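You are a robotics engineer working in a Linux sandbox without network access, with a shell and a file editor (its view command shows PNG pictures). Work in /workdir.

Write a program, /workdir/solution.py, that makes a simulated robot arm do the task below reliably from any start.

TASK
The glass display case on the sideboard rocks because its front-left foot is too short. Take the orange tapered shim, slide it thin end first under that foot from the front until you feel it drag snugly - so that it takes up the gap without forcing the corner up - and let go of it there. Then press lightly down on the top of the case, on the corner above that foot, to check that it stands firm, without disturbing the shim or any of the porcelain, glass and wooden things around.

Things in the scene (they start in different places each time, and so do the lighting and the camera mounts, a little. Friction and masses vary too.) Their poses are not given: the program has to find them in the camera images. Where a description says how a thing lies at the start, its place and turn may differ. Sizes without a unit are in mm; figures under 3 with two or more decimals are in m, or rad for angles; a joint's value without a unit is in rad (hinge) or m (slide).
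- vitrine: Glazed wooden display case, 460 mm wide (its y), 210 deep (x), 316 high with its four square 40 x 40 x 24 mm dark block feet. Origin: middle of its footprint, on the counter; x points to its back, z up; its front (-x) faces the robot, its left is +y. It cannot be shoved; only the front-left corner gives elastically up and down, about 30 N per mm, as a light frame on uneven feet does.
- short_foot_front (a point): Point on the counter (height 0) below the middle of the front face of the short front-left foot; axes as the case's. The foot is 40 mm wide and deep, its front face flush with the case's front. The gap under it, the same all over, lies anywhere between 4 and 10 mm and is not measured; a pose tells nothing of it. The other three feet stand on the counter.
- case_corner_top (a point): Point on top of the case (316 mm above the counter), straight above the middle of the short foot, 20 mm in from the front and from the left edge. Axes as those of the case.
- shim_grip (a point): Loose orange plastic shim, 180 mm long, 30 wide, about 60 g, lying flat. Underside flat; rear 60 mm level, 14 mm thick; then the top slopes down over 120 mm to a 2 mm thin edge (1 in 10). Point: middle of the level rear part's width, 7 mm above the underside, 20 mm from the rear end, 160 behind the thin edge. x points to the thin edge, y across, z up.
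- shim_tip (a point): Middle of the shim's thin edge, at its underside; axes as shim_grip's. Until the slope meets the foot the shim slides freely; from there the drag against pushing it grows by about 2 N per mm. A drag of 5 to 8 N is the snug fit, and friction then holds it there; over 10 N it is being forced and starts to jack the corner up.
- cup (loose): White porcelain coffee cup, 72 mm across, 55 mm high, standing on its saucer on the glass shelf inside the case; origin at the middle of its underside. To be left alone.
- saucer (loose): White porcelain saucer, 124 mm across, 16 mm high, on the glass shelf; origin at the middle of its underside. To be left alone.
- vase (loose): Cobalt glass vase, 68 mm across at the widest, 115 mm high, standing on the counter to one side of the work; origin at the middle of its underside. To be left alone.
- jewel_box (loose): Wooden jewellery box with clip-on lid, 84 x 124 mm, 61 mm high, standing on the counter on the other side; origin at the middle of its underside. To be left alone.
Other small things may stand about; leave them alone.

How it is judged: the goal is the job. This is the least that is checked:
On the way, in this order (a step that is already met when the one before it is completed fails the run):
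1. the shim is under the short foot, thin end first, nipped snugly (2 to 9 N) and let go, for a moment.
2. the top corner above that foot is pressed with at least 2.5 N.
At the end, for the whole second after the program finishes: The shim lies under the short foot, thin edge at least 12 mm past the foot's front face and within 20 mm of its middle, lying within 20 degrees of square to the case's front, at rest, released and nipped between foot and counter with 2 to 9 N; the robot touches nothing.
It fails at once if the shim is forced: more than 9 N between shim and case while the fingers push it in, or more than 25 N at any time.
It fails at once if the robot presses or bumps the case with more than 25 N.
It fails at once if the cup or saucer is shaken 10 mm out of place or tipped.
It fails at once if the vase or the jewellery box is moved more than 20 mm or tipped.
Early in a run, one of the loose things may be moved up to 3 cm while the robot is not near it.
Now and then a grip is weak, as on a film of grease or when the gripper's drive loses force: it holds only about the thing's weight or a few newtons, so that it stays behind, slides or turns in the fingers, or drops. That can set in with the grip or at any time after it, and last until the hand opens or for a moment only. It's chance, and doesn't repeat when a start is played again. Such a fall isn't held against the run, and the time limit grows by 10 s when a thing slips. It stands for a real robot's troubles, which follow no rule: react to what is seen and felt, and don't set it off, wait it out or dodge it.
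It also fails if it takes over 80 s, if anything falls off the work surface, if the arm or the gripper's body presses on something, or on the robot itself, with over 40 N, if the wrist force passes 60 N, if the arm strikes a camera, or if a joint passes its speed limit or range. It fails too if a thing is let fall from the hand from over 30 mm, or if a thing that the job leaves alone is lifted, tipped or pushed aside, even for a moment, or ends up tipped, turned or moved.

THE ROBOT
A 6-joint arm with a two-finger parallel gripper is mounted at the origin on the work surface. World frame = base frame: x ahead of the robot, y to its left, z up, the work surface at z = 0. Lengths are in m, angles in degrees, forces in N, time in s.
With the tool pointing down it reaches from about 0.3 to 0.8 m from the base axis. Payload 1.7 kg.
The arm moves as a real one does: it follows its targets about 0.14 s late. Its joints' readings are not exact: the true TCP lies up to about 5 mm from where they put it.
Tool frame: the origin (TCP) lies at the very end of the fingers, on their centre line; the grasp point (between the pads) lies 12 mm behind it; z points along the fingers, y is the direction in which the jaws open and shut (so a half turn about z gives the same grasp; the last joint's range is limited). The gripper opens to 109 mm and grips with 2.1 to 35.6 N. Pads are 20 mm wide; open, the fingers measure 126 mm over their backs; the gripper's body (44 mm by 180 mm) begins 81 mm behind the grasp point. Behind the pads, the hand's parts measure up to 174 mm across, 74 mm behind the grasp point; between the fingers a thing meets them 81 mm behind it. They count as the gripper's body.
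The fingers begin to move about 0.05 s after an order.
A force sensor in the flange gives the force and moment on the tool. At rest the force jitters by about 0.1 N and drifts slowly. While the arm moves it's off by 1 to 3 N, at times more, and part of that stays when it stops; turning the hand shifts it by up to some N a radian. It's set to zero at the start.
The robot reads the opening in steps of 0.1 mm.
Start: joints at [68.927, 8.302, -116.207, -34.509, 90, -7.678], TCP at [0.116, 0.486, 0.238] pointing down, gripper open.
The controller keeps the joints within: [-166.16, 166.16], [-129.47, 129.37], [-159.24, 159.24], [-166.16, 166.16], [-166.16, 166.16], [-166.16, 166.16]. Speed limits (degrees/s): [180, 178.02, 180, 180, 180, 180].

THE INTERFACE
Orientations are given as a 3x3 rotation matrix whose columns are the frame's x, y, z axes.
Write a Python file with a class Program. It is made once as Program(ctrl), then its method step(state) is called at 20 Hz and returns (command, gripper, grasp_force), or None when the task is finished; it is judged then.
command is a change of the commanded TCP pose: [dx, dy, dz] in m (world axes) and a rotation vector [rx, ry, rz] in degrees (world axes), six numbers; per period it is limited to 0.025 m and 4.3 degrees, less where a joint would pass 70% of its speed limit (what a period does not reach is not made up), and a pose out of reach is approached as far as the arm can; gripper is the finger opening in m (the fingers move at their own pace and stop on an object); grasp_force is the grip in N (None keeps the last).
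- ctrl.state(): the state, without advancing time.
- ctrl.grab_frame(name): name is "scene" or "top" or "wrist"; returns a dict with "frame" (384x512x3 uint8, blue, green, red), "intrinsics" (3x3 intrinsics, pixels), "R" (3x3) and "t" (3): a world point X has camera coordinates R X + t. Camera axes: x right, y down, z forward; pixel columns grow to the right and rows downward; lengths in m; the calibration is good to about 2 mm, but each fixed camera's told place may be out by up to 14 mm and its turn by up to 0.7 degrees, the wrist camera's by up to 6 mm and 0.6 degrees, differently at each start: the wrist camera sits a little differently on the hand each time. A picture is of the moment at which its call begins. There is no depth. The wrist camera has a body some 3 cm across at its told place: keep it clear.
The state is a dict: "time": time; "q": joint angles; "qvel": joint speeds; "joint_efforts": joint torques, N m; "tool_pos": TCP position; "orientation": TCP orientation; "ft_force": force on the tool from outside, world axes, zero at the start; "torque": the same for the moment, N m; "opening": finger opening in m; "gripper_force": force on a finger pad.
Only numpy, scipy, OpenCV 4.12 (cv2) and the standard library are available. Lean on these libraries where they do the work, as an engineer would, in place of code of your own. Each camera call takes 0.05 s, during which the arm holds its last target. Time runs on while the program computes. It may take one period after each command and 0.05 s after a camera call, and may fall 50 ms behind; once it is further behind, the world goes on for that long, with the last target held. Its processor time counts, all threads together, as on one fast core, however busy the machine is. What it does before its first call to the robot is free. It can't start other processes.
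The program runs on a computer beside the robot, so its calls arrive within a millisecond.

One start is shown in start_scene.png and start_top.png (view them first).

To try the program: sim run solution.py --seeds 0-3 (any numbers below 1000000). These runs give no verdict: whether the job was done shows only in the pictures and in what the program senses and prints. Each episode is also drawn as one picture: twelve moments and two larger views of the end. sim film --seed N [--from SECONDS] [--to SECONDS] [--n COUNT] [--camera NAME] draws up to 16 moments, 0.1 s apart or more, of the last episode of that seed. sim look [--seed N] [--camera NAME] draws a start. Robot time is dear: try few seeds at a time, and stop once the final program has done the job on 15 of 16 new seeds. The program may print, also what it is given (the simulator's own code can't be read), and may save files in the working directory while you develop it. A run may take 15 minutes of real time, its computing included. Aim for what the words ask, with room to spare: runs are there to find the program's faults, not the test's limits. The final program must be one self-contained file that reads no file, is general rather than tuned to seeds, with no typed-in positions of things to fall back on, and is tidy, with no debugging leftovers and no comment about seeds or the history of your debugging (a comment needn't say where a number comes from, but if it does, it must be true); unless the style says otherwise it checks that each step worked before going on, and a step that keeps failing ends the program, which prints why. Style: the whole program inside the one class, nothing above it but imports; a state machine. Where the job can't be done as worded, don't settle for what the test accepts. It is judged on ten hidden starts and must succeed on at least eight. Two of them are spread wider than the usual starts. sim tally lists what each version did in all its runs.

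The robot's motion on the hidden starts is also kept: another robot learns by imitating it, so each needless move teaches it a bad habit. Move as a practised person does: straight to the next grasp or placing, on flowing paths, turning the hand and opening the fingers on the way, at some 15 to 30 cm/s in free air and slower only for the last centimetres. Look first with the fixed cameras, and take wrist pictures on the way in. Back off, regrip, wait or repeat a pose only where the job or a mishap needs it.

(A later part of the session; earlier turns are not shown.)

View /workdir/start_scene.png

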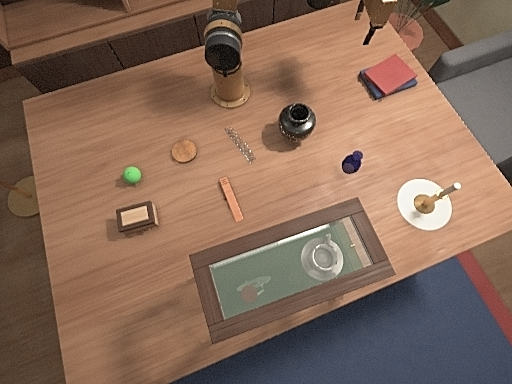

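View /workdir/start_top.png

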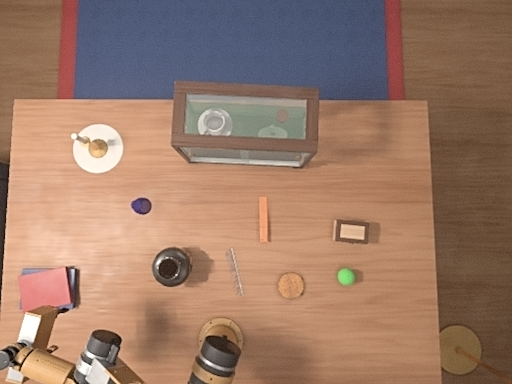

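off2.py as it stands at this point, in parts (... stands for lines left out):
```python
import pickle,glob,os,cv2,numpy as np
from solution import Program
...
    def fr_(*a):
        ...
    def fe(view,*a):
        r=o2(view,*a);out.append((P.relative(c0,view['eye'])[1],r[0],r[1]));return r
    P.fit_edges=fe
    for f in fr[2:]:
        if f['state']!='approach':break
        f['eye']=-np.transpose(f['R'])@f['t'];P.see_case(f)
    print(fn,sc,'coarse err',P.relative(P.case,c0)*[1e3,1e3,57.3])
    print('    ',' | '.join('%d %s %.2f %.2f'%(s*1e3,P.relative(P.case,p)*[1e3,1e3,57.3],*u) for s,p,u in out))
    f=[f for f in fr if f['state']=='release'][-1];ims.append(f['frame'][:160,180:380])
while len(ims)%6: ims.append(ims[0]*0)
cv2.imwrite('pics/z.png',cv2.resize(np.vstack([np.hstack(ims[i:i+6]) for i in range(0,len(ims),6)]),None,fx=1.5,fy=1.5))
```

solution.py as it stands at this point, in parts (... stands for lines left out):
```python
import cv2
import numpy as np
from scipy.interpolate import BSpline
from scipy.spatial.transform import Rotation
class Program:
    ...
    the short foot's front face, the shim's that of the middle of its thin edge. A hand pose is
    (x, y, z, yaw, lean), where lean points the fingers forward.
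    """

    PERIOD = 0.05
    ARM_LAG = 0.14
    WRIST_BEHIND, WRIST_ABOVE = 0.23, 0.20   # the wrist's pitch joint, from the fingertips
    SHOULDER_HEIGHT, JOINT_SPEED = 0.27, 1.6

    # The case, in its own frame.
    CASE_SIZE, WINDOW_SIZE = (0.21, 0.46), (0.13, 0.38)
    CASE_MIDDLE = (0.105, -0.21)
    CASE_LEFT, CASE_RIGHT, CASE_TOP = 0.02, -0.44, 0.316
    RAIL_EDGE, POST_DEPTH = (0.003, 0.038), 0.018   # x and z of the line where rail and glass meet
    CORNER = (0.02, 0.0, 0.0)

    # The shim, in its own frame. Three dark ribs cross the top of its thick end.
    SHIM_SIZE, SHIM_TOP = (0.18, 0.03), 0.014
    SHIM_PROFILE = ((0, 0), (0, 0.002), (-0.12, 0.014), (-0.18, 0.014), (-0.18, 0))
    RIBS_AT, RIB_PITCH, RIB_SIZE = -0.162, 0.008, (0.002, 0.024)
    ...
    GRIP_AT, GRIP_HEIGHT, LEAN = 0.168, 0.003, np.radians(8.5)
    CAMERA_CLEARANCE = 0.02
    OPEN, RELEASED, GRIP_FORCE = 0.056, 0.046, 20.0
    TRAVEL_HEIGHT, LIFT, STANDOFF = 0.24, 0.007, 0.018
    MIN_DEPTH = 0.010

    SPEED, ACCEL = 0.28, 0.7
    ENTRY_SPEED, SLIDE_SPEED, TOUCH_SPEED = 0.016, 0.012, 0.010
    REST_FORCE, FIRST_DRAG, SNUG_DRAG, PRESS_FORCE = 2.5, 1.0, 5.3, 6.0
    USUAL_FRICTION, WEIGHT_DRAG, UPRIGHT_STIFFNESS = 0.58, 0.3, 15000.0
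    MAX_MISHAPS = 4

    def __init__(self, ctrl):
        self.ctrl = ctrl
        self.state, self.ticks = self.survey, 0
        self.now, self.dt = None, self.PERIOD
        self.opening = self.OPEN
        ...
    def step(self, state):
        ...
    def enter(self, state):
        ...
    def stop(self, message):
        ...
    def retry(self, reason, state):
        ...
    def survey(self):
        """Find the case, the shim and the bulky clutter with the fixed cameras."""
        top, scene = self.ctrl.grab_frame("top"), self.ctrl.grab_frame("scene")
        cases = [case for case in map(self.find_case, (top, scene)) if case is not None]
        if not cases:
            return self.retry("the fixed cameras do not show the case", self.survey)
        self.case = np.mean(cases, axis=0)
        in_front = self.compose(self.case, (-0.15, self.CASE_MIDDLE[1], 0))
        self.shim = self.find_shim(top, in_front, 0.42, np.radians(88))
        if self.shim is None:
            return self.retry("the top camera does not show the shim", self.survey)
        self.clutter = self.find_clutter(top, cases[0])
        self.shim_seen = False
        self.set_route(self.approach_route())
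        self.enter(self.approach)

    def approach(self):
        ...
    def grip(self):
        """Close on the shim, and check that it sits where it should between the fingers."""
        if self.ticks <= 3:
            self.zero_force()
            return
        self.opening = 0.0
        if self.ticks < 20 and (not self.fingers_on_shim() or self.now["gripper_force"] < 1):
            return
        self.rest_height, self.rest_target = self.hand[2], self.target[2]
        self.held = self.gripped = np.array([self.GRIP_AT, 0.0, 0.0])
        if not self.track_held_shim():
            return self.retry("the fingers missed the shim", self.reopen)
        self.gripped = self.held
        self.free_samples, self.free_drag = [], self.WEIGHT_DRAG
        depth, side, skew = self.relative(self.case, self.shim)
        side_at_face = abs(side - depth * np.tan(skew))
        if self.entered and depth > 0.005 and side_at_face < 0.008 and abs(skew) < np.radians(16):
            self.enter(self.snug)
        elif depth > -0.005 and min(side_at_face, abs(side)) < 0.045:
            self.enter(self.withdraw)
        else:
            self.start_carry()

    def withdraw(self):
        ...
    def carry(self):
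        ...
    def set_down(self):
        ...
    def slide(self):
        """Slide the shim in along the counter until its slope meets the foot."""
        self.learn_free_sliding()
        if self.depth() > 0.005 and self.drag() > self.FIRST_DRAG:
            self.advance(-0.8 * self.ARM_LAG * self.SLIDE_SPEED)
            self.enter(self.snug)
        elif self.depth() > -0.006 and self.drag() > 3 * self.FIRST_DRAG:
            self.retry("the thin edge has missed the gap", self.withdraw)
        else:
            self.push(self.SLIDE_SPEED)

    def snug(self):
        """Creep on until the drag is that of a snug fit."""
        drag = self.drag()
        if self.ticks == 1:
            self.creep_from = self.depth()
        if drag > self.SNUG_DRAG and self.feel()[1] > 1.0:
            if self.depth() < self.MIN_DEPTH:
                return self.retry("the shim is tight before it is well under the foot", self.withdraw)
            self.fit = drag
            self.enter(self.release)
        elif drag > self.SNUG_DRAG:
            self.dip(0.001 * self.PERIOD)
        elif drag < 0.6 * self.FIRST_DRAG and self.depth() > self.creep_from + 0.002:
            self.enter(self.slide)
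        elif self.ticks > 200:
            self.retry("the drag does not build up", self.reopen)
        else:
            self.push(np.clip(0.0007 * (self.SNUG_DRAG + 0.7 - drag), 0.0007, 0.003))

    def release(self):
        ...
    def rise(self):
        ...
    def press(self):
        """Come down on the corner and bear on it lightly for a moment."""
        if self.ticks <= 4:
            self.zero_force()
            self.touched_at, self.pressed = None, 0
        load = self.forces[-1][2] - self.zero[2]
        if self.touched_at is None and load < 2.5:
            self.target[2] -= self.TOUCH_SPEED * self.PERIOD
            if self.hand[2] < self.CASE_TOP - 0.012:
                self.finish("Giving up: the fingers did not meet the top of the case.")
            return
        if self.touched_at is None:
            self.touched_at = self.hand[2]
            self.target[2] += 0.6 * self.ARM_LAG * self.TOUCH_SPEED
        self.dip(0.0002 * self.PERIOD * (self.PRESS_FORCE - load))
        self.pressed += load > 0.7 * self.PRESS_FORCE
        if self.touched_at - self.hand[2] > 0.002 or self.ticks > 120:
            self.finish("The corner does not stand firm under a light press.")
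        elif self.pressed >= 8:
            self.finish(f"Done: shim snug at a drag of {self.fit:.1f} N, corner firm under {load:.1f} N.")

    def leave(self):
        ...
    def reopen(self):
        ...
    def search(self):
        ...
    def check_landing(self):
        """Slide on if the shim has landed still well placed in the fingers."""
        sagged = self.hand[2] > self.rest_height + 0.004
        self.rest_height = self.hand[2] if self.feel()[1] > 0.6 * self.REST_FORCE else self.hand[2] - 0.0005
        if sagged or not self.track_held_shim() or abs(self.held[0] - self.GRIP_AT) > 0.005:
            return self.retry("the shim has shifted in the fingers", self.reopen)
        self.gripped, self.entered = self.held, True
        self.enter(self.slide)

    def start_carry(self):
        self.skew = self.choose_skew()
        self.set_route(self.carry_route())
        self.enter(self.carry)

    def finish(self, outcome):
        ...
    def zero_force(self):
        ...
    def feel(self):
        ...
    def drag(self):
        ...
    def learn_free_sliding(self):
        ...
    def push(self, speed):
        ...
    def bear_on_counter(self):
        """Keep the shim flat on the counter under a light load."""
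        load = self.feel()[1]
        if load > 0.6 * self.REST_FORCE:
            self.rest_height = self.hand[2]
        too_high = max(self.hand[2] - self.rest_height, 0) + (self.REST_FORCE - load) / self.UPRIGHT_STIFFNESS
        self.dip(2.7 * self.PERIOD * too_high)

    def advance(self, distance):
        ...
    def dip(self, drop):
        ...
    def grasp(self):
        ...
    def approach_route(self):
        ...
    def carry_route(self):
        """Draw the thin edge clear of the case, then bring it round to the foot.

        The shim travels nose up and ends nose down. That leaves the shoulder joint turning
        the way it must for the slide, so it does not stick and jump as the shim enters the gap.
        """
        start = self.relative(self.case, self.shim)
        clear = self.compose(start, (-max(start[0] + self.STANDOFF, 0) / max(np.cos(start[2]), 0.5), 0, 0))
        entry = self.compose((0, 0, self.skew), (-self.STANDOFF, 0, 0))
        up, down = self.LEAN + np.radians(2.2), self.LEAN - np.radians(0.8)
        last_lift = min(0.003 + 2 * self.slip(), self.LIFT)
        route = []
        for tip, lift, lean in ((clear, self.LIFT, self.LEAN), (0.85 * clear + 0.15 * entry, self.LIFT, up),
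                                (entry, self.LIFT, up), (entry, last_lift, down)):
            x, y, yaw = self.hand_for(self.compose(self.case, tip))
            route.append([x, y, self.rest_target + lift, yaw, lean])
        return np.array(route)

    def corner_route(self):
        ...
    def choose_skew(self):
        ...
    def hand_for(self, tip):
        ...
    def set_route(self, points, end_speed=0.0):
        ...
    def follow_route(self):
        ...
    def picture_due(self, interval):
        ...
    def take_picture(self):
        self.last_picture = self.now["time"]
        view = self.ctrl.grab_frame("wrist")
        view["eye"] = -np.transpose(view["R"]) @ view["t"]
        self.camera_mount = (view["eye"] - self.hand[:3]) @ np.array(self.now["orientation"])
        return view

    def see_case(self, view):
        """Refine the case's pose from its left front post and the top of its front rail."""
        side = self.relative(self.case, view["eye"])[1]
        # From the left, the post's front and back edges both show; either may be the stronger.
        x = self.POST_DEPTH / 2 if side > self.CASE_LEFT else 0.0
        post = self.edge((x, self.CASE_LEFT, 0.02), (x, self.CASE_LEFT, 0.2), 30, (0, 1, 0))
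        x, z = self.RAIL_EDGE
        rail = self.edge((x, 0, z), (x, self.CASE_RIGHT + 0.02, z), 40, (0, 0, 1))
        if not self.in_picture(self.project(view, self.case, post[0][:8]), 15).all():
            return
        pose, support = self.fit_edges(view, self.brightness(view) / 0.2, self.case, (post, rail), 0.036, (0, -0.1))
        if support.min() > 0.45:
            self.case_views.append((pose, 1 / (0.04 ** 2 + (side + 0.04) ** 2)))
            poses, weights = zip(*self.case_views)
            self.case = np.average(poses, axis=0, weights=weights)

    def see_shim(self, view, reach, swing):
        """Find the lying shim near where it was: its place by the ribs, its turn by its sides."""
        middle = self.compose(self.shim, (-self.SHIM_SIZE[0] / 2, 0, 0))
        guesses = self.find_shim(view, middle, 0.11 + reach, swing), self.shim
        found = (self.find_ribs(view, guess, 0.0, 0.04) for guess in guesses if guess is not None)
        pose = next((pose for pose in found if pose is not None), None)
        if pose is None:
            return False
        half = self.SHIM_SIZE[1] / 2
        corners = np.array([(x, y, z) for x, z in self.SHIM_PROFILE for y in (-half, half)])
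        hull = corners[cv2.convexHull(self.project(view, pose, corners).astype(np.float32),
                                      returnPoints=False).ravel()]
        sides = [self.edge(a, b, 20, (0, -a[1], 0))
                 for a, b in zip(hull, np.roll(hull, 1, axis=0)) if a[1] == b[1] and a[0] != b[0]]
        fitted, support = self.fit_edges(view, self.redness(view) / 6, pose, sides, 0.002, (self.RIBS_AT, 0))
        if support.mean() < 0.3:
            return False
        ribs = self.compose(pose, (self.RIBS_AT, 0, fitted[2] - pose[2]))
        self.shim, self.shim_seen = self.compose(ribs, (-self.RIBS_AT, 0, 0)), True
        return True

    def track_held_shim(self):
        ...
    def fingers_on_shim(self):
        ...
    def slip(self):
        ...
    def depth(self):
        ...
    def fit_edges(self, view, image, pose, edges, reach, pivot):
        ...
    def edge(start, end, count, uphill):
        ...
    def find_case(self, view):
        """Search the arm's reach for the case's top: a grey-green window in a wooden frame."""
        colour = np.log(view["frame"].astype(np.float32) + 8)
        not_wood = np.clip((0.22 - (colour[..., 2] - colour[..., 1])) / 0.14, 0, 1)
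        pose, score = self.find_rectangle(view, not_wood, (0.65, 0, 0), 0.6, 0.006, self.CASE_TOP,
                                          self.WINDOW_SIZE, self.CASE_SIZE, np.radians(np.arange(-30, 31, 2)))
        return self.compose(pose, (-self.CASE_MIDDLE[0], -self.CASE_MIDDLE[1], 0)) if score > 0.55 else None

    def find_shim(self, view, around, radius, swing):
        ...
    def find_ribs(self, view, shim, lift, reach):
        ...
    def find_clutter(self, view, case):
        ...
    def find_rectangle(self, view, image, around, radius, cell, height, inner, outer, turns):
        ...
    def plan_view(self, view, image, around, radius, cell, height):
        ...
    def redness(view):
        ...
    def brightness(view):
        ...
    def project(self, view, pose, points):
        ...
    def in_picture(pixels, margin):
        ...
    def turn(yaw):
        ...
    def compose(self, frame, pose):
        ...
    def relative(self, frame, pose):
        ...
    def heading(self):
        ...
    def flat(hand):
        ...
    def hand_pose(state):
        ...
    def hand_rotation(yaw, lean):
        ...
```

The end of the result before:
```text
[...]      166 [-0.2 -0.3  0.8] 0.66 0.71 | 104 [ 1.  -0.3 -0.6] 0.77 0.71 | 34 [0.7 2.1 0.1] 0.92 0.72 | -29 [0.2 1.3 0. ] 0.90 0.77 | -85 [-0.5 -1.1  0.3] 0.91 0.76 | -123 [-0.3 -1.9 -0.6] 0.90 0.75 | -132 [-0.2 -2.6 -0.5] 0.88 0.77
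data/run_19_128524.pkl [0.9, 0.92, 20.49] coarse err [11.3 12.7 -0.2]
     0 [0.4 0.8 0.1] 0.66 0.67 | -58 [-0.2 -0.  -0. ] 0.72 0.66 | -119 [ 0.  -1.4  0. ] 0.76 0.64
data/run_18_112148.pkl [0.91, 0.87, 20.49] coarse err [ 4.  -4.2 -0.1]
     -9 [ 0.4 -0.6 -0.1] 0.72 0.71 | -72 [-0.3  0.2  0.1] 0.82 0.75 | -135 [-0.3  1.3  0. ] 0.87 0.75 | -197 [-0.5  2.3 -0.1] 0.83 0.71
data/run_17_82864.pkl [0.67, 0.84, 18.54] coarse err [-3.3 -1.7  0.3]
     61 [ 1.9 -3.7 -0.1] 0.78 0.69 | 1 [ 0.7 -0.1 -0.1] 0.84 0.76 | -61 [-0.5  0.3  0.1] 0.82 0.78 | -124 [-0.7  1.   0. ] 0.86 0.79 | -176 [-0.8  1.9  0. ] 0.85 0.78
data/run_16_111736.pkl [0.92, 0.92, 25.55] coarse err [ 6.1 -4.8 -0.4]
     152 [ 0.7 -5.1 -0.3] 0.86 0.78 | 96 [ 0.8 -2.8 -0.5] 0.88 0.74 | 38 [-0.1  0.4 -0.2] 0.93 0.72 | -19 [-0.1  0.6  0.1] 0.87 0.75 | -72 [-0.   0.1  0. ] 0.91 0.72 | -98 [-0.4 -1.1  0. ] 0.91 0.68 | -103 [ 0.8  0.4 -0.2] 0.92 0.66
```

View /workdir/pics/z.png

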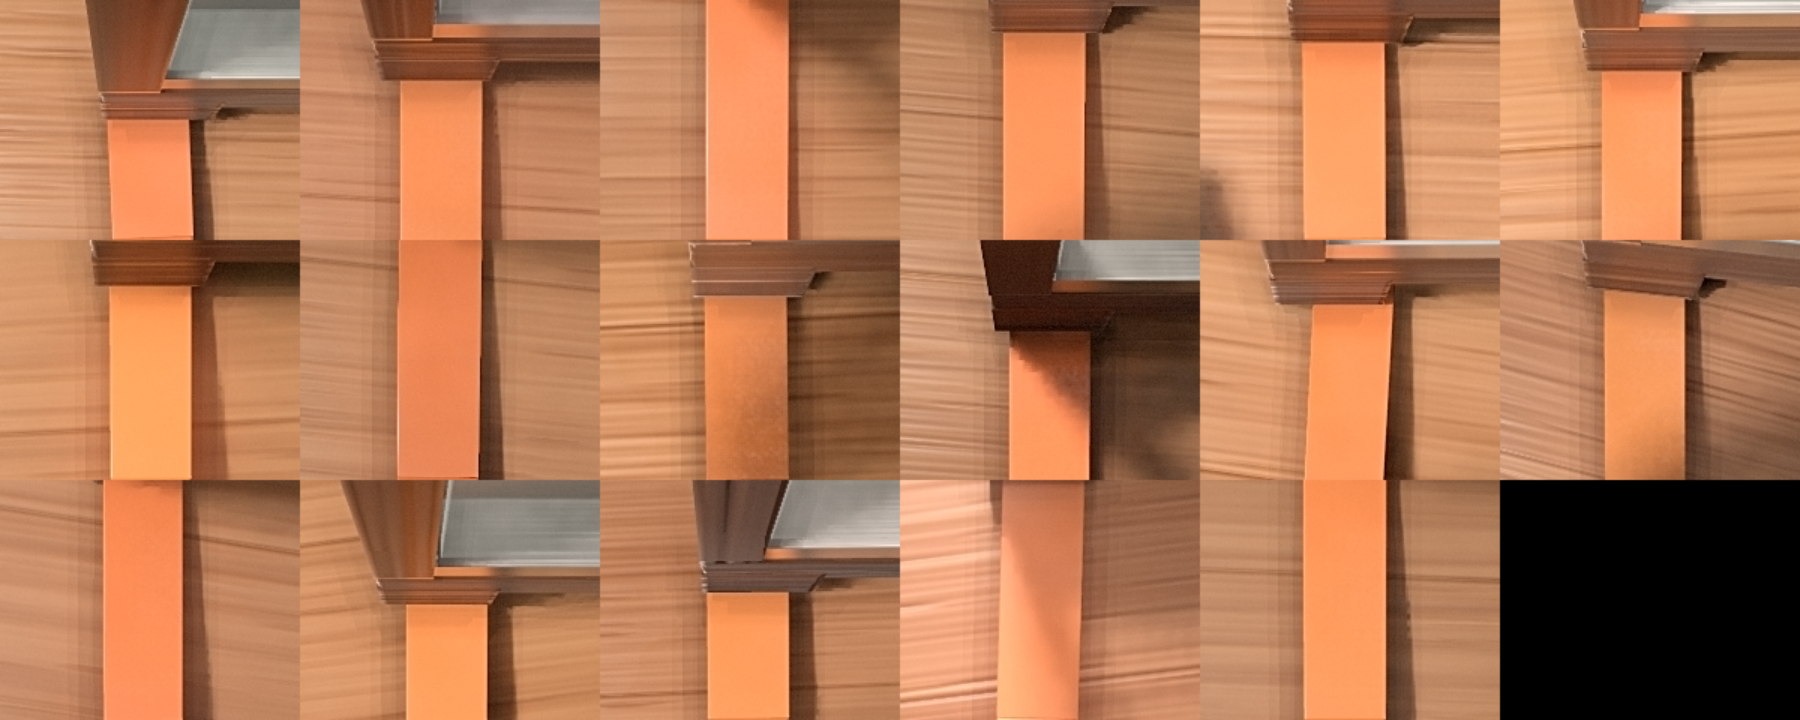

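```bash
cd /workdir; python3 - <<'E'
import pickle,numpy as np,cv2
from solution import Program
P=Program(None);rows=[]
for fn,idx in(('data/run_31_132832.pkl',(3,5)),('data/run_26_134338.pkl',(1,2))):
    log,fr=pickle.load(open(fn,'rb'));e=log[-1]['extra'];F=[f for f in fr[2:] if f['state']=='approach' and f['fits']]
    for i in idx:
        f=F[i];u=P.project(f,e['case'],np.array([[0,.02,.02]]))[0];o=np.clip(u-[70,80],0,400).astype(int)
        im=f['frame'][o[1]:o[1]+100,o[0]:o[0]+140];a=im.astype(np.float32);l=np.log(a+10)
        g=lambda x:cv2.cvtColor(np.clip(x,0,255).astype(np.uint8),8)
        rows.append(cv2.resize(np.hstack([im,g((l[...,0]-3.3)*130),g((l[...,1]-3.3)*130),g((a[...,2]-a[...,1])*3.5)]),None,fx=3,fy=3,interpolation=cv2.INTER_CUBIC))
cv2.imwrite('pics/z.png',np.vstack(rows))
E
```

View /workdir/pics/z.png

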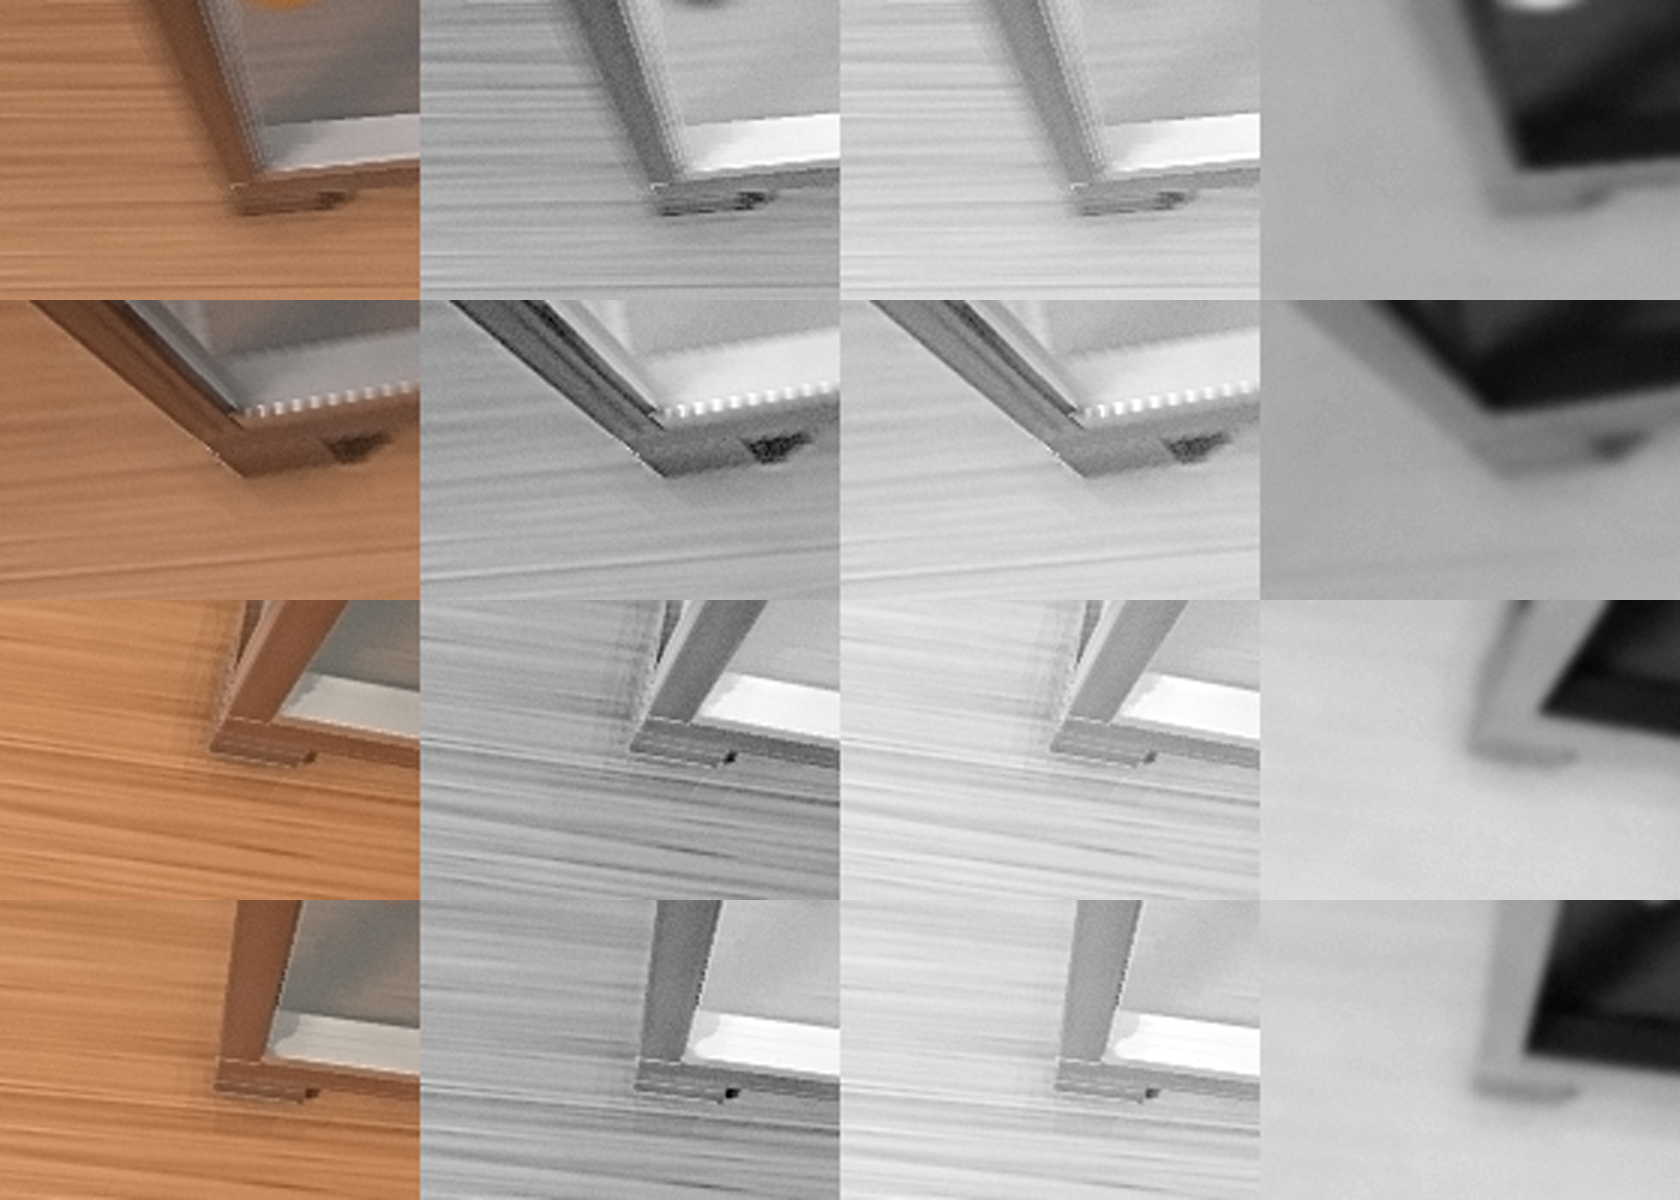

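```bash
cd /workdir; python3 - <<'E'
s=open('solution.py').read()
a=s.index("    def see_case(");b=s.index("    def see_shim(")
s=s[:a]+'''    def see_case(self, view):
        """Refine the case's pose from its left front post and the top of its front rail."""
        x, z = self.RAIL_EDGE
        inner_y = self.CASE_LEFT - self.POST_WIDTH
        outer = self.edge((0, self.CASE_LEFT, 0.02), (0, self.CASE_LEFT, 0.2), 24, (0, 1, 0))
        inner = self.edge((x, inner_y, 0.045), (x, inner_y, 0.2), 20, (0, -1, 0))
        rail = self.edge((x, 0, z), (x, self.CASE_RIGHT + 0.02, z), 32, (0, 0, 1))
        if not self.in_picture(self.project(view, self.case, outer[0][:7]), 15).all():
            return
        blue = np.log(view["frame"][..., 0].astype(np.float32) + 10)
        pose, support = self.fit_edges(view, blue / 0.2, self.case, (outer, inner, rail), 0.036, (0, -0.1))
        post_support = support[:2].mean()
        if post_support > 0.25 and support[2] > 0.35:
            # Sharp pictures from straight in front of the foot count most.
            side = self.relative(self.case, view["eye"])[1]
            self.case_views.append((pose, post_support ** 2 / (0.05 ** 2 + side ** 2)))
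            poses, weights = zip(*self.case_views)
            self.case = np.average(poses, axis=0, weights=weights)

'''+s[b:]
s=s.replace("RAIL_EDGE, POST_DEPTH =","RAIL_EDGE, POST_WIDTH =")
open('solution.py','w').write(s)
s=open('off2.py').read()
s=s.replace("'%d %s %.2f %.2f'","'%d %s %.2f %.2f %.2f'").replace("'coarse err',","'vs run',P.relative(log[-1]['extra']['case'],P.case)*[1e3,1e3,57.3],'coarse err',")
open('off2.py','w').write(s)
E
python3 off2.py
```

```text
data/run_34_81453.pkl [0.84, 0.64, 23.99] vs run [-1.8 -0.3 -0.2] coarse err [-0.4  7.5 -1. ]
     53 [ 0.3 -0.2  0.1] 0.85 0.80 0.75 | -6 [ 0.1 -0.2 -0. ] 0.81 0.78 0.76 | -67 [-0.6  0.6  0. ] 0.84 0.84 0.79
data/run_33_121467.pkl [0.91, 0.86, 21.11] vs run [-1.6  0.4 -0.2] coarse err [-3.9  4.4  0.5]
     148 [-0.3 -1.5  0.5] 0.66 0.83 0.84 | 91 [-0.1 -1.1 -0. ] 0.77 0.86 0.82 | 31 [ 0.1 -0.   0. ] 0.84 0.87 0.78 | -30 [ 0.3  0.5 -0.1] 0.87 0.81 0.77 | -90 [-0.9 -0.   0.1] 0.93 0.82 0.78
data/run_32_90061.pkl [0.87, 0.89, 23.03] vs run [-2.5 -0.9 -0.1] coarse err [-6.3 -9.2  0.5]
     9 [ 0.2 -0.4 -0. ] 1.00 0.99 0.90 | -54 [-0.5  0.8  0.1] 1.00 0.88 0.92 | -118 [0.1 1.1 0.1] 0.99 0.90 0.91
data/run_31_132832.pkl [0.85, 0.78, 17.85] vs run [-1.6 -4.6 -0.4] coarse err [ 2.5 -8.2 -0.1]
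     151 [ 0.7 -5.8  0.7] 0.21 0.48 0.72 | 94 [ 1.1 -3.  -0.3] 0.26 0.45 0.76 | 34 [ 0.4 -6.2 -0.1] 0.40 0.20 0.79 | -24 [-0.   1.9  0.1] 0.17 0.47 0.80 | -78 [ 0.2  1.8 -0.1] 0.37 0.61 0.73 | -103 [-0.7  2.8  0.1] 0.78 0.84 0.63
data/run_30_101968.pkl [0.9, 0.85, 24.96] vs run [-2.  -0.6 -0.2] coarse err [ 2.1 -0.8  0.3]
     -10 [ 0.2 -0.1  0. ] 0.88 0.78 0.83 | -73 [-0.2 -0.1  0. ] 0.94 0.89 0.84 | -138 [-0.7 -0.1  0. ] 0.96 0.95 0.85 | -202 [-0.5  1.1 -0.1] 0.93 0.96 0.84
data/run_29_105022.pkl [0.91, 0.82, 19.86] vs run [-0.1 -0.4 -0.7] coarse err [-1.9  1.6  0.7]
     115 [-2.3  1.2  0.7] 0.79 0.87 0.78 | 62 [ 2.4 -0.4 -0.8] 0.92 0.89 0.74 | 4 [-0.2  0.   0.1] 0.88 0.81 0.79 | -55 [-1.2 -0.   0.3] 0.88 0.84 0.81
data/run_28_90672.pkl [0.89, 0.92, 23.76] vs run [-2.3  0.1 -0.1] coarse err [-0.1  6.6  0.9]
     83 [ 0.5 -0.6 -0.1] 0.95 0.93 0.92 | 30 [ 0.5  0.2 -0.1] 0.94 0.90 0.88 | -22 [-0.5  0.3  0.1] 0.89 0.79 0.88 | -75 [-0.3 -0.3 -0. ] 0.94 0.79 0.85 | -103 [-0.2 -0.7  0.1] 0.95 0.80 0.84
data/run_27_114288.pkl [0.92, 0.9, 23.21] vs run [-2.5  2.  -0.1] coarse err [ 2.9 10.   0.8]
     174 [-1.7 -2.5  0.8] 0.43 0.75 0.81 | 118 [ 0.1 -2.9  0.3] 0.56 0.76 0.93 | 68 [ 0.4 -1.5  0.2] 0.78 0.77 0.94 | 27 [ 1.  -2.3 -0. ] 0.84 0.41 0.94 | -3 [-0.   0.3 -0. ] 0.85 0.75 0.92 | -12 [-0.3  1.2 -0.1] 0.84 0.86 0.84
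data/run_26_134338.pkl [0.86, 0.85, 18.87] vs run [-3.8 -1.1  0.3] coarse err [-0.2 -1.3  0.2]
     130 [-0.4 -1.7  0.4] 0.29 0.75 0.71 | 77 [-1.2 -0.5  0.4] 0.60 0.71 0.74 | 21 [ 0.3 -0.4 -0.2] 0.47 0.77 0.75 | -29 [ 0.2  0.7 -0. ] 0.55 0.79 0.74
data/run_25_106859.pkl [0.81, 0.88, 28.51] vs run [-2.5 -0.9 -0.1] coarse err [-5.5 -0.  -0.2]
     84 [-0.4 -0.9  0.4] 0.99 0.98 0.94 | 23 [-0.1 -0.5 -0. ] 1.00 0.99 0.96 | -36 [ 0.   0.6 -0.1] 1.00 0.98 0.96 | -95 [0.3 0.7 0. ] 1.00 0.84 0.94 | -132 [1.1 0.4 0. ] 0.99 0.81 0.97
data/run_23_92577.pkl [0.88, 0.79, 22.48] vs run [-2.1 -0.4 -0.2] coarse err [-6.5 14.  -0.1]
     66 [-1.3  0.8  0.6] 0.83 0.78 0.81 | 2 [ 0.3 -0.  -0.1] 0.80 0.85 0.87 | -63 [ 0.1 -0.2 -0.1] 0.83 0.87 0.86 | -131 [ 0.2 -0.3 -0.1] 0.89 0.94 0.86 | -188 [ 0.5 -0.8 -0.3] 0.92 0.95 0.84
data/run_22_91399.pkl [0.92, 0.71, 19.66] vs run [-2.5  0.3  0. ] coarse err [-5.2  2.1 -0.8]
     163 [-1.2 -0.1  2.7] 0.22 0.76 0.63 | 102 [-1.2  0.3  0.6] 0.56 0.72 0.71 | 38 [ 1.6 -0.6 -0.3] 0.82 0.78 0.75 | -25 [-0.2  0.4 -0. ] 0.68 0.82 0.77 | -91 [-1.6 -0.  -0. ] 0.74 0.91 0.80 | -154 [-1.5  0.   0. ] 0.75 0.95 0.76
data/run_20_98752.pkl [0.92, 0.89, 27.24] vs run [-2.2  1.  -0.5] coarse err [-7.8  3.4 -0.8]
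     166 [-0.6  3.6  0.6] 0.75 0.86 0.83 | 104 [-0.   2.   0.1] 0.87 0.89 0.86 | 34 [ 0.3  1.3 -0. ] 0.93 0.91 0.87 | -29 [0.2 0.  0. ] 0.94 0.83 0.89 | -85 [-0.4 -1.9 -0.1] 0.97 0.77 0.89 | -123 [-1.1 -3.9  0. ] 0.97 0.75 0.88 | -132 [-0.6 -3.8 -0.1] 0.95 0.73 0.90
data/run_19_128524.pkl [0.9, 0.92, 20.49] vs run [-1.8 -0.2 -0.3] coarse err [ 9.9 12.   0.1]
     57 [ 0.4 -0.4 -0.1] 0.91 0.82 0.83 | 0 [ 0.1  0.4 -0. ] 0.76 0.74 0.83 | -58 [-0.4  0.1  0.1] 0.80 0.82 0.83 | -119 [-0.2 -1.1  0.1] 0.87 0.87 0.80
data/run_18_112148.pkl [0.91, 0.87, 20.49] vs run [-2.8 -1.2 -0. ] coarse err [ 3.5 -4.  -0. ]
     -9 [ 0.3 -0.4 -0. ] 0.75 0.96 0.82 | -72 [-0.5  0.8 -0. ] 0.87 0.92 0.86 | -135 [-1.3  0.7  0.1] 0.89 0.95 0.87
data/run_17_82864.pkl [0.67, 0.84, 18.54] vs run [-1.9 -1.5 -0.3] coarse err [-3.8 -1.4  0.4]
     61 [ 0.7 -1.4  0.1] 0.84 0.91 0.82 | 1 [ 0.1  0.2 -0. ] 0.91 0.89 0.86 | -61 [-0.5  0.6 -0. ] 0.90 0.61 0.87 | -124 [-1.   0.7 -0. ] 0.91 0.79 0.87 | -176 [-1.8  0.8  0.1] 0.92 0.86 0.87
data/run_16_111736.pkl [0.92, 0.92, 25.55] vs run [-2.3  0.4 -0.2] coarse err [ 5.4 -5.9 -0.2]
     152 [-0.1 -0.7  0.2] 0.94 0.93 0.90 | 96 [ 0.2 -0.7 -0.2] 0.94 0.93 0.89 | 38 [-0.5  0.1  0.1] 0.97 0.94 0.88 | -19 [0.1 0.3 0. ] 0.94 0.87 0.90 | -72 [ 0.5  0.1 -0.1] 0.98 0.82 0.88 | -98 [-0.  -0.7  0. ] 0.97 0.83 0.84 | -103 [ 0.6 -0.  -0.1] 0.98 0.81 0.78
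```

```bash
cd /workdir; python3 - <<'E'
s=open('solution.py').read()
def rep(a,b):
    global s
    assert s.count(a)==1,a
    s=s.replace(a,b)
rep("""        cases = [case for case in map(self.find_case, (top, scene)) if case is not None]
        if not cases:
            return self.retry("the fixed cameras do not show the case", self.survey)
        self.case = np.mean(cases, axis=0)
""","""        sightings = self.find_case(top), self.find_case(scene)
        best, score = max(sightings, key=lambda sighting: sighting[1])
        if score < 0.5:
            return self.retry("the fixed cameras do not show the case", self.survey)
        cases = [case for case, _ in sightings if np.linalg.norm(case[:2] - best[:2]) < 0.05]
        self.case = np.mean(cases, axis=0)
""")
rep(""", 0)) if score > 0.55 else None""",""", 0)), score""")
rep("in_front, 0.42,","in_front, 0.48,")
rep("MAX_MISHAPS = 4","MAX_MISHAPS = 6")
rep("self.rest_height, self.rest_target = self.hand[2], self.target[2]","self.rest_height = self.hand[2]")
rep("""        self.skew = self.choose_skew()
""","""        self.skew, self.lying = self.choose_skew(), self.target.copy()
""")
rep("""        up, down = self.LEAN + np.radians(2.2), self.LEAN - np.radians(0.8)
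""","""        height, level = self.lying[[2, 4]]
        up, down = level + np.radians(2.2), level - np.radians(0.8)
""")
rep("(clear, self.LIFT, self.LEAN)","(clear, self.LIFT, level)")
rep("self.rest_target + lift","height + lift")
rep("""            self.fit = drag
""","""            self.fit = f"{1000 * self.depth():.0f} mm in at a drag of {drag:.1f} N"
""")
rep("shim snug at a drag of {self.fit:.1f} N,","shim {self.fit},")
rep("""    SHOULDER_HEIGHT, JOINT_SPEED = 0.27, 1.6
""","""    SHOULDER_HEIGHT, JOINT_SPEED = 0.27, 1.6
""")
rep("""    USUAL_FRICTION, WEIGHT_DRAG, UPRIGHT_STIFFNESS = 0.58, 0.3, 15000.0
""","""    USUAL_FRICTION, WEIGHT_DRAG = 0.58, 0.3   # of the shim on the counter, until measured
    UPRIGHT_STIFFNESS = 15000.0               # of the arm bearing on the counter
""")
rep("""            self.advance(-0.8 * self.ARM_LAG * self.SLIDE_SPEED)
""","""            self.advance(-0.8 * self.ARM_LAG * self.SLIDE_SPEED)   # the target runs ahead of the arm
""")
open('solution.py','w').write(s)

import pickle,numpy as np,cv2
im=np.full((700,1400,3),255,np.uint8)
for k,fn in enumerate(('data/run_33_121467.pkl','data/run_30_101968.pkl')):
    log,_=pickle.load(open(fn,'rb'));t=np.array([l['time'] for l in log]);p=np.array([l['tool_pos'] for l in log])
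    v=np.linalg.norm(np.diff(p,axis=0),axis=1)/np.diff(t)
    for g in(0,.1,.2,.3):cv2.line(im,(0,int(340+350*k-g*1000)),(1400,int(340+350*k-g*1000)),(200,200,200))
    cv2.polylines(im,[np.c_[t[1:]*65,340+350*k-v*1000].astype(np.int32)],False,(0,0,255),1,cv2.LINE_AA)
    cv2.polylines(im,[np.c_[t*65,340+350*k-p[:,2]*800].astype(np.int32)],False,(255,0,0),1,cv2.LINE_AA)
cv2.imwrite('pics/z.png',im)
E
sed -n 1,400p solution.py; python3 -m pyflakes solution.py; awk 'length>120' solution.py
```

View /workdir/pics/z.png

```text
import cv2
import numpy as np
from scipy.interpolate import BSpline
from scipy.spatial.transform import Rotation


class Program:
    """Wedges the shim under the display case's short foot, then presses on that corner.

    A state machine; self.state is the method that runs each period:
        survey > approach > grip > carry > set_down > slide > snug > release > rise > press > leave
    After a slip: reopen > (search >) approach. To get the shim from under the foot: withdraw > carry.

    Units are m, rad, N and s. A flat pose is (x, y, yaw): the case's is that of the middle of
    the short foot's front face, the shim's that of the middle of its thin edge. A hand pose is
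    (x, y, z, yaw, lean), where lean points the fingers forward.
    """

    PERIOD = 0.05
    ARM_LAG = 0.14
    WRIST_BEHIND, WRIST_ABOVE = 0.23, 0.20   # the wrist's pitch joint, from the fingertips
    SHOULDER_HEIGHT, JOINT_SPEED = 0.27, 1.6

    # The case, in its own frame.
    CASE_SIZE, WINDOW_SIZE = (0.21, 0.46), (0.13, 0.38)
    CASE_MIDDLE = (0.105, -0.21)
    CASE_LEFT, CASE_RIGHT, CASE_TOP = 0.02, -0.44, 0.316
    RAIL_EDGE, POST_WIDTH = (0.003, 0.038), 0.018   # x and z of the line where rail and glass meet
    CORNER = (0.02, 0.0, 0.0)

    # The shim, in its own frame. Three dark ribs cross the top of its thick end.
    SHIM_SIZE, SHIM_TOP = (0.18, 0.03), 0.014
    SHIM_PROFILE = ((0, 0), (0, 0.002), (-0.12, 0.014), (-0.18, 0.014), (-0.18, 0))
    RIBS_AT, RIB_PITCH, RIB_SIZE = -0.162, 0.008, (0.002, 0.024)

    # A grip far back and a slight lean keep the wrist camera off the case.
    GRIP_AT, GRIP_HEIGHT, LEAN = 0.168, 0.003, np.radians(8.5)
    CAMERA_CLEARANCE = 0.02
    OPEN, RELEASED, GRIP_FORCE = 0.056, 0.046, 20.0
    TRAVEL_HEIGHT, LIFT, STANDOFF = 0.24, 0.007, 0.018
    MIN_DEPTH = 0.010

    SPEED, ACCEL = 0.28, 0.7
    ENTRY_SPEED, SLIDE_SPEED, TOUCH_SPEED = 0.016, 0.012, 0.010
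    REST_FORCE, FIRST_DRAG, SNUG_DRAG, PRESS_FORCE = 2.5, 1.0, 5.3, 6.0
    USUAL_FRICTION, WEIGHT_DRAG = 0.58, 0.3   # of the shim on the counter, until measured
    UPRIGHT_STIFFNESS = 15000.0               # of the arm bearing on the counter
    MAX_MISHAPS = 6

    def __init__(self, ctrl):
        self.ctrl = ctrl
        self.state, self.ticks = self.survey, 0
        self.now, self.dt = None, self.PERIOD
        self.opening = self.OPEN
        self.forces = []
        self.last_picture = -np.inf
        self.case_views = []
        self.friction = self.USUAL_FRICTION
        self.entered = False
        self.mishaps = 0

    def step(self, state):
        if self.now is None:
            self.hand, self.target = self.hand_pose(state), self.hand_pose(state)
            self.sent = np.array(state["tool_pos"]), np.array(state["orientation"])
        else:
            self.dt = np.clip(state["time"] - self.now["time"], self.PERIOD, 1.5 * self.PERIOD)
        self.now, self.last_hand, self.hand = state, self.hand, self.hand_pose(state)
        self.forces.append(np.array(state["ft_force"]))
        self.ticks += 1
        self.state()
        if self.state is None:
            return None
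        position, rotation = self.target[:3].copy(), self.hand_rotation(*self.target[3:])
        turn = Rotation.from_matrix(rotation @ self.sent[1].T).as_rotvec(degrees=True)
        command = np.r_[position - self.sent[0], turn]
        self.sent = position, rotation
        return command, self.opening, self.GRIP_FORCE

    def enter(self, state):
        self.state, self.ticks = state, 0

    def stop(self, message):
        print(message)
        self.state = None

    def retry(self, reason, state):
        """Go on with state after a mishap, or give up if there have been too many."""
        self.mishaps += 1
        if self.mishaps > self.MAX_MISHAPS:
            self.stop(f"Giving up: {reason}.")
        else:
            print(f"Trying again: {reason}.")
            self.enter(state)

    # ------------------------------------------------------------------ states

    def survey(self):
        """Find the case, the shim and the bulky clutter with the fixed cameras."""
        top, scene = self.ctrl.grab_frame("top"), self.ctrl.grab_frame("scene")
        sightings = self.find_case(top), self.find_case(scene)
        best, score = max(sightings, key=lambda sighting: sighting[1])
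        if score < 0.5:
            return self.retry("the fixed cameras do not show the case", self.survey)
        cases = [case for case, _ in sightings if np.linalg.norm(case[:2] - best[:2]) < 0.05]
        self.case = np.mean(cases, axis=0)
        in_front = self.compose(self.case, (-0.15, self.CASE_MIDDLE[1], 0))
        self.shim = self.find_shim(top, in_front, 0.48, np.radians(88))
        if self.shim is None:
            return self.retry("the top camera does not show the shim", self.survey)
        self.clutter = self.find_clutter(top, cases[0])
        self.shim_seen = False
        self.set_route(self.approach_route())
        self.enter(self.approach)

    def approach(self):
        """Sweep past the foot and down round the shim's thick end, looking at both on the way."""
        if self.hand[2] > 0.03:
            self.opening = self.OPEN
        if self.hand[2] < 0.09 and not (self.shim_seen and self.case_views):
            return self.retry("the wrist camera has not seen the foot and the shim's thick end", self.search)
        if self.follow_route():
            return self.enter(self.grip)
        close = self.case_views or np.linalg.norm(self.hand[:2] - self.case[:2]) < 0.27
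        if close and self.hand[2] > 0.06 and self.picture_due(0.25):
            view = self.take_picture()
            self.see_case(view)
            self.see_shim(view, 0.06, np.radians(20))
            last = min(len(self.route) - 1, 2)
            self.route_goal[-last:] = self.approach_route()[-last:]

    def grip(self):
        """Close on the shim, and check that it sits where it should between the fingers."""
        if self.ticks <= 3:
            self.zero_force()
            return
        self.opening = 0.0
        if self.ticks < 20 and (not self.fingers_on_shim() or self.now["gripper_force"] < 1):
            return
        self.rest_height = self.hand[2]
        self.held = self.gripped = np.array([self.GRIP_AT, 0.0, 0.0])
        if not self.track_held_shim():
            return self.retry("the fingers missed the shim", self.reopen)
        self.gripped = self.held
        self.free_samples, self.free_drag = [], self.WEIGHT_DRAG
        depth, side, skew = self.relative(self.case, self.shim)
        side_at_face = abs(side - depth * np.tan(skew))
        if self.entered and depth > 0.005 and side_at_face < 0.008 and abs(skew) < np.radians(16):
            self.enter(self.snug)
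        elif depth > -0.005 and min(side_at_face, abs(side)) < 0.045:
            self.enter(self.withdraw)
        else:
            self.start_carry()

    def withdraw(self):
        """Draw the shim out flat along the counter: lifting it would pry at the foot."""
        if self.ticks == 1:
            self.creep_from, self.entered = self.depth(), False
        back, up = self.feel()
        if up < -0.5:
            self.dip(0.002 * self.PERIOD)
        else:
            self.advance(-np.clip(4 * (self.creep_from - self.depth()), 0.004, 0.05) * self.PERIOD)
            self.bear_on_counter()
        if back < -25:
            self.retry("the shim is jammed under the foot", self.reopen)
        elif self.picture_due(0.4) and (not self.track_held_shim() or self.slip() > 0.003):
            self.retry("the shim slid in the fingers", self.reopen)
        elif self.depth() < -0.005:
            self.start_carry()

    def carry(self):
        """Carry the shim low over the counter to just in front of the foot."""
        if not self.fingers_on_shim() or self.now["gripper_force"] < 0.3 * self.GRIP_FORCE:
            return self.retry("the grip gave way", self.reopen)
        if self.follow_route():
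            return self.enter(self.set_down)
        if self.picture_due(0.3):
            if not self.track_held_shim() or self.slip() > 0.008:
                return self.retry("the shim slipped on the way", self.reopen)
            self.route_goal[-2:] = self.carry_route()[-2:]

    def set_down(self):
        """Glide into the gap, thin edge on the counter first, until the shim lies flat."""
        if self.ticks <= 5:
            self.zero_force()
            self.free_samples, self.free_drag = [], self.WEIGHT_DRAG
        else:
            self.learn_free_sliding()
            if self.feel()[1] > 0.8 * self.REST_FORCE or self.depth() > self.MIN_DEPTH:
                return self.check_landing()
            if self.drag() > 2 * self.FIRST_DRAG and self.depth() > -0.006:
                return self.retry("the thin edge has missed the gap", self.withdraw)
        self.dip(0.0023 * self.PERIOD)
        self.advance(self.ENTRY_SPEED * self.PERIOD)

    def slide(self):
        """Slide the shim in along the counter until its slope meets the foot."""
        self.learn_free_sliding()
        if self.depth() > 0.005 and self.drag() > self.FIRST_DRAG:
            self.advance(-0.8 * self.ARM_LAG * self.SLIDE_SPEED)   # the target runs ahead of the arm
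            self.enter(self.snug)
        elif self.depth() > -0.006 and self.drag() > 3 * self.FIRST_DRAG:
            self.retry("the thin edge has missed the gap", self.withdraw)
        else:
            self.push(self.SLIDE_SPEED)

    def snug(self):
        """Creep on until the drag is that of a snug fit."""
        drag = self.drag()
        if self.ticks == 1:
            self.creep_from = self.depth()
        if drag > self.SNUG_DRAG and self.feel()[1] > 1.0:
            if self.depth() < self.MIN_DEPTH:
                return self.retry("the shim is tight before it is well under the foot", self.withdraw)
            self.fit = f"{1000 * self.depth():.0f} mm in at a drag of {drag:.1f} N"
            self.enter(self.release)
        elif drag > self.SNUG_DRAG:
            self.dip(0.001 * self.PERIOD)
        elif drag < 0.6 * self.FIRST_DRAG and self.depth() > self.creep_from + 0.002:
            self.enter(self.slide)
        elif self.ticks > 200:
            self.retry("the drag does not build up", self.reopen)
        else:
            self.push(np.clip(0.0007 * (self.SNUG_DRAG + 0.7 - drag), 0.0007, 0.003))

    def release(self):
        """Let go, and check that the shim has stayed where it was."""
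        if self.ticks == 1:
            if not self.track_held_shim() or self.slip() > 0.0015:
                return self.retry("the shim slid in the fingers", self.reopen)
            self.opening = self.RELEASED
        elif self.now["opening"] > self.RELEASED - 0.005:
            shim = self.find_ribs(self.take_picture(), self.shim, 0.0, 0.012)
            if shim is None or self.relative(self.shim, shim)[0] < -0.001:
                return self.retry("the shim moved as it was let go", self.reopen)
            self.set_route(self.corner_route(), self.TOUCH_SPEED)
            self.enter(self.rise)
        elif self.ticks > 40:
            self.stop("Giving up: the fingers do not open.")

    def rise(self):
        """Go up and over to the corner, shutting the fingers on the way."""
        if self.hand[2] > 0.06:
            self.opening = 0.0
        if self.follow_route():
            self.enter(self.press)

    def press(self):
        """Come down on the corner and bear on it lightly for a moment."""
        if self.ticks <= 4:
            self.zero_force()
            self.touched_at, self.pressed = None, 0
        load = self.forces[-1][2] - self.zero[2]
        if self.touched_at is None and load < 2.5:
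            self.target[2] -= self.TOUCH_SPEED * self.PERIOD
            if self.hand[2] < self.CASE_TOP - 0.012:
                self.finish("Giving up: the fingers did not meet the top of the case.")
            return
        if self.touched_at is None:
            self.touched_at = self.hand[2]
            self.target[2] += 0.6 * self.ARM_LAG * self.TOUCH_SPEED
        self.dip(0.0002 * self.PERIOD * (self.PRESS_FORCE - load))
        self.pressed += load > 0.7 * self.PRESS_FORCE
        if self.touched_at - self.hand[2] > 0.002 or self.ticks > 120:
            self.finish("The corner does not stand firm under a light press.")
        elif self.pressed >= 8:
            self.finish(f"Done: shim {self.fit}, corner firm under {load:.1f} N.")

    def leave(self):
        """Lift clear of the case and end."""
        self.follow_route()
        if self.hand[2] > self.target[2] - 0.003 and self.progress == len(self.basis) - 1:
            self.stop(self.outcome)

    def reopen(self):
        """Let the shim lie, and go for it again at once if it is in sight."""
        self.opening = max(self.opening, self.OPEN)
        if self.now["gripper_force"] > 1:
            self.opening = np.clip(self.now["opening"] + 0.02, self.opening, 0.1)
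        if self.ticks < 8:
            return
        if not self.see_shim(self.take_picture(), 0.06, np.radians(24)):
            return self.enter(self.search)
        route = self.approach_route()
        ahead, side, yaw = self.relative(self.flat(self.hand), self.grasp())
        if abs(ahead) < 0.03 and abs(side) < 0.008 and abs(yaw) < np.radians(8):
            self.set_route(route[-1:])
        else:
            self.set_route([self.target + (0, 0, 0.06, 0, 0), *route[-2:]])
        self.enter(self.approach)

    def search(self):
        """Rise for a wider view of the shim."""
        if self.ticks == 1:
            self.set_route([np.r_[self.target[:2], 0.17, self.target[3], self.LEAN]])
        if not self.follow_route() or self.hand[2] < self.target[2] - 0.02:
            return
        if not self.see_shim(self.take_picture(), 0.16, np.radians(72)):
            return self.retry("the wrist camera does not show the shim's thick end", self.search)
        self.set_route(self.approach_route()[-2 if self.case_views else 0:])
        self.enter(self.approach)

    def check_landing(self):
        """Slide on if the shim has landed still well placed in the fingers."""
        sagged = self.hand[2] > self.rest_height + 0.004
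        self.rest_height = self.hand[2] if self.feel()[1] > 0.6 * self.REST_FORCE else self.hand[2] - 0.0005
        if sagged or not self.track_held_shim() or abs(self.held[0] - self.GRIP_AT) > 0.005:
            return self.retry("the shim has shifted in the fingers", self.reopen)
        self.gripped, self.entered = self.held, True
        self.enter(self.slide)

    def start_carry(self):
        self.skew, self.lying = self.choose_skew(), self.target.copy()
        self.set_route(self.carry_route())
        self.enter(self.carry)

    def finish(self, outcome):
        self.outcome = outcome
        self.set_route([self.target + (0, 0, 0.035, 0, 0)])
        self.enter(self.leave)

    # ------------------------------------------------------------------ sliding by feel

    def zero_force(self):
        self.zero = np.median(self.forces[-4:], axis=0)

    def feel(self):
        """The forces that push the hand back and up."""
        force = np.mean(self.forces[-2:], axis=0) - self.zero
        return -force[:2] @ self.heading(), force[2]

    def drag(self):
        """The drag of the nip alone: what is felt, less that of sliding on the counter."""
        back, up = self.feel()
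        return back - self.friction * up - self.free_drag

    def learn_free_sliding(self):
        """Fit the counter's friction and the sensor's offset to all but the newest samples."""
        if (self.hand - self.last_hand)[:2] @ self.heading() > 0.003 * self.PERIOD:
            self.free_samples.append(self.feel())
        if len(self.free_samples) > 6:
            back, up = np.transpose(self.free_samples[:-4])
            spread = up - up.mean()
            prior = 25.0
            self.friction = (spread @ back + prior * self.USUAL_FRICTION) / (spread @ spread + prior)
            self.free_drag = np.median((back - self.friction * up)[-20:])

    def push(self, speed):
        """Push the shim on for one period, minding the camera's clearance and watching for slip."""
        camera = self.hand[:3] + self.hand_rotation(*self.hand[3:]) @ self.camera_mount
        if self.relative(self.case, camera)[0] > -self.CAMERA_CLEARANCE:
            return self.retry("the shim is in as far as it can go and is not snug", self.withdraw)
        self.advance(speed * self.PERIOD)
        self.bear_on_counter()
        if self.picture_due(0.4) and (not self.track_held_shim() or self.slip() > 0.0015):
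            self.retry("the shim slid in the fingers", self.reopen)

    def bear_on_counter(self):
        """Keep the shim flat on the counter under a light load."""
        load = self.feel()[1]
        if load > 0.6 * self.REST_FORCE:
            self.rest_height = self.hand[2]
        too_high = max(self.hand[2] - self.rest_height, 0) + (self.REST_FORCE - load) / self.UPRIGHT_STIFFNESS
        self.dip(2.7 * self.PERIOD * too_high)

    def advance(self, distance):
        self.target[:2] += distance * self.heading()

    def dip(self, drop):
        """Lower the fingertips with the wrist's pitch joint alone; the shoulder sticks in small moves."""
        angle = drop / self.WRIST_BEHIND
        self.advance(-angle * self.WRIST_ABOVE)
        self.target[[2, 4]] -= drop, angle

    # ------------------------------------------------------------------ routes

    def grasp(self):
        return self.compose(self.shim, (-self.GRIP_AT, 0, 0))

    def approach_route(self):
        grasp = self.grasp()
        back, side, _ = self.relative(self.case, grasp)
        view = self.compose(self.case, (-0.18, 0.10, 0))
        above = self.compose(self.case, (np.clip(back, -0.19, -0.15), side, 0))
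        return np.array([[*view[:2], self.TRAVEL_HEIGHT, view[2], 1.3 * self.LEAN],
                         [*above[:2], self.TRAVEL_HEIGHT - 0.03, grasp[2], 1.3 * self.LEAN],
                         [*grasp[:2], 0.07, grasp[2], self.LEAN],
                         [*grasp[:2], self.GRIP_HEIGHT, grasp[2], self.LEAN]])

    def carry_route(self):
        """Draw the thin edge clear of the case, then bring it round to the foot.

        The shim travels nose up and ends nose down. That leaves the shoulder joint turning
        the way it must for the slide, so it does not stick and jump as the shim enters the gap.
        """
        start = self.relative(self.case, self.shim)
        clear = self.compose(start, (-max(start[0] + self.STANDOFF, 0) / max(np.cos(start[2]), 0.5), 0, 0))
        entry = self.compose((0, 0, self.skew), (-self.STANDOFF, 0, 0))
        height, level = self.lying[[2, 4]]
```

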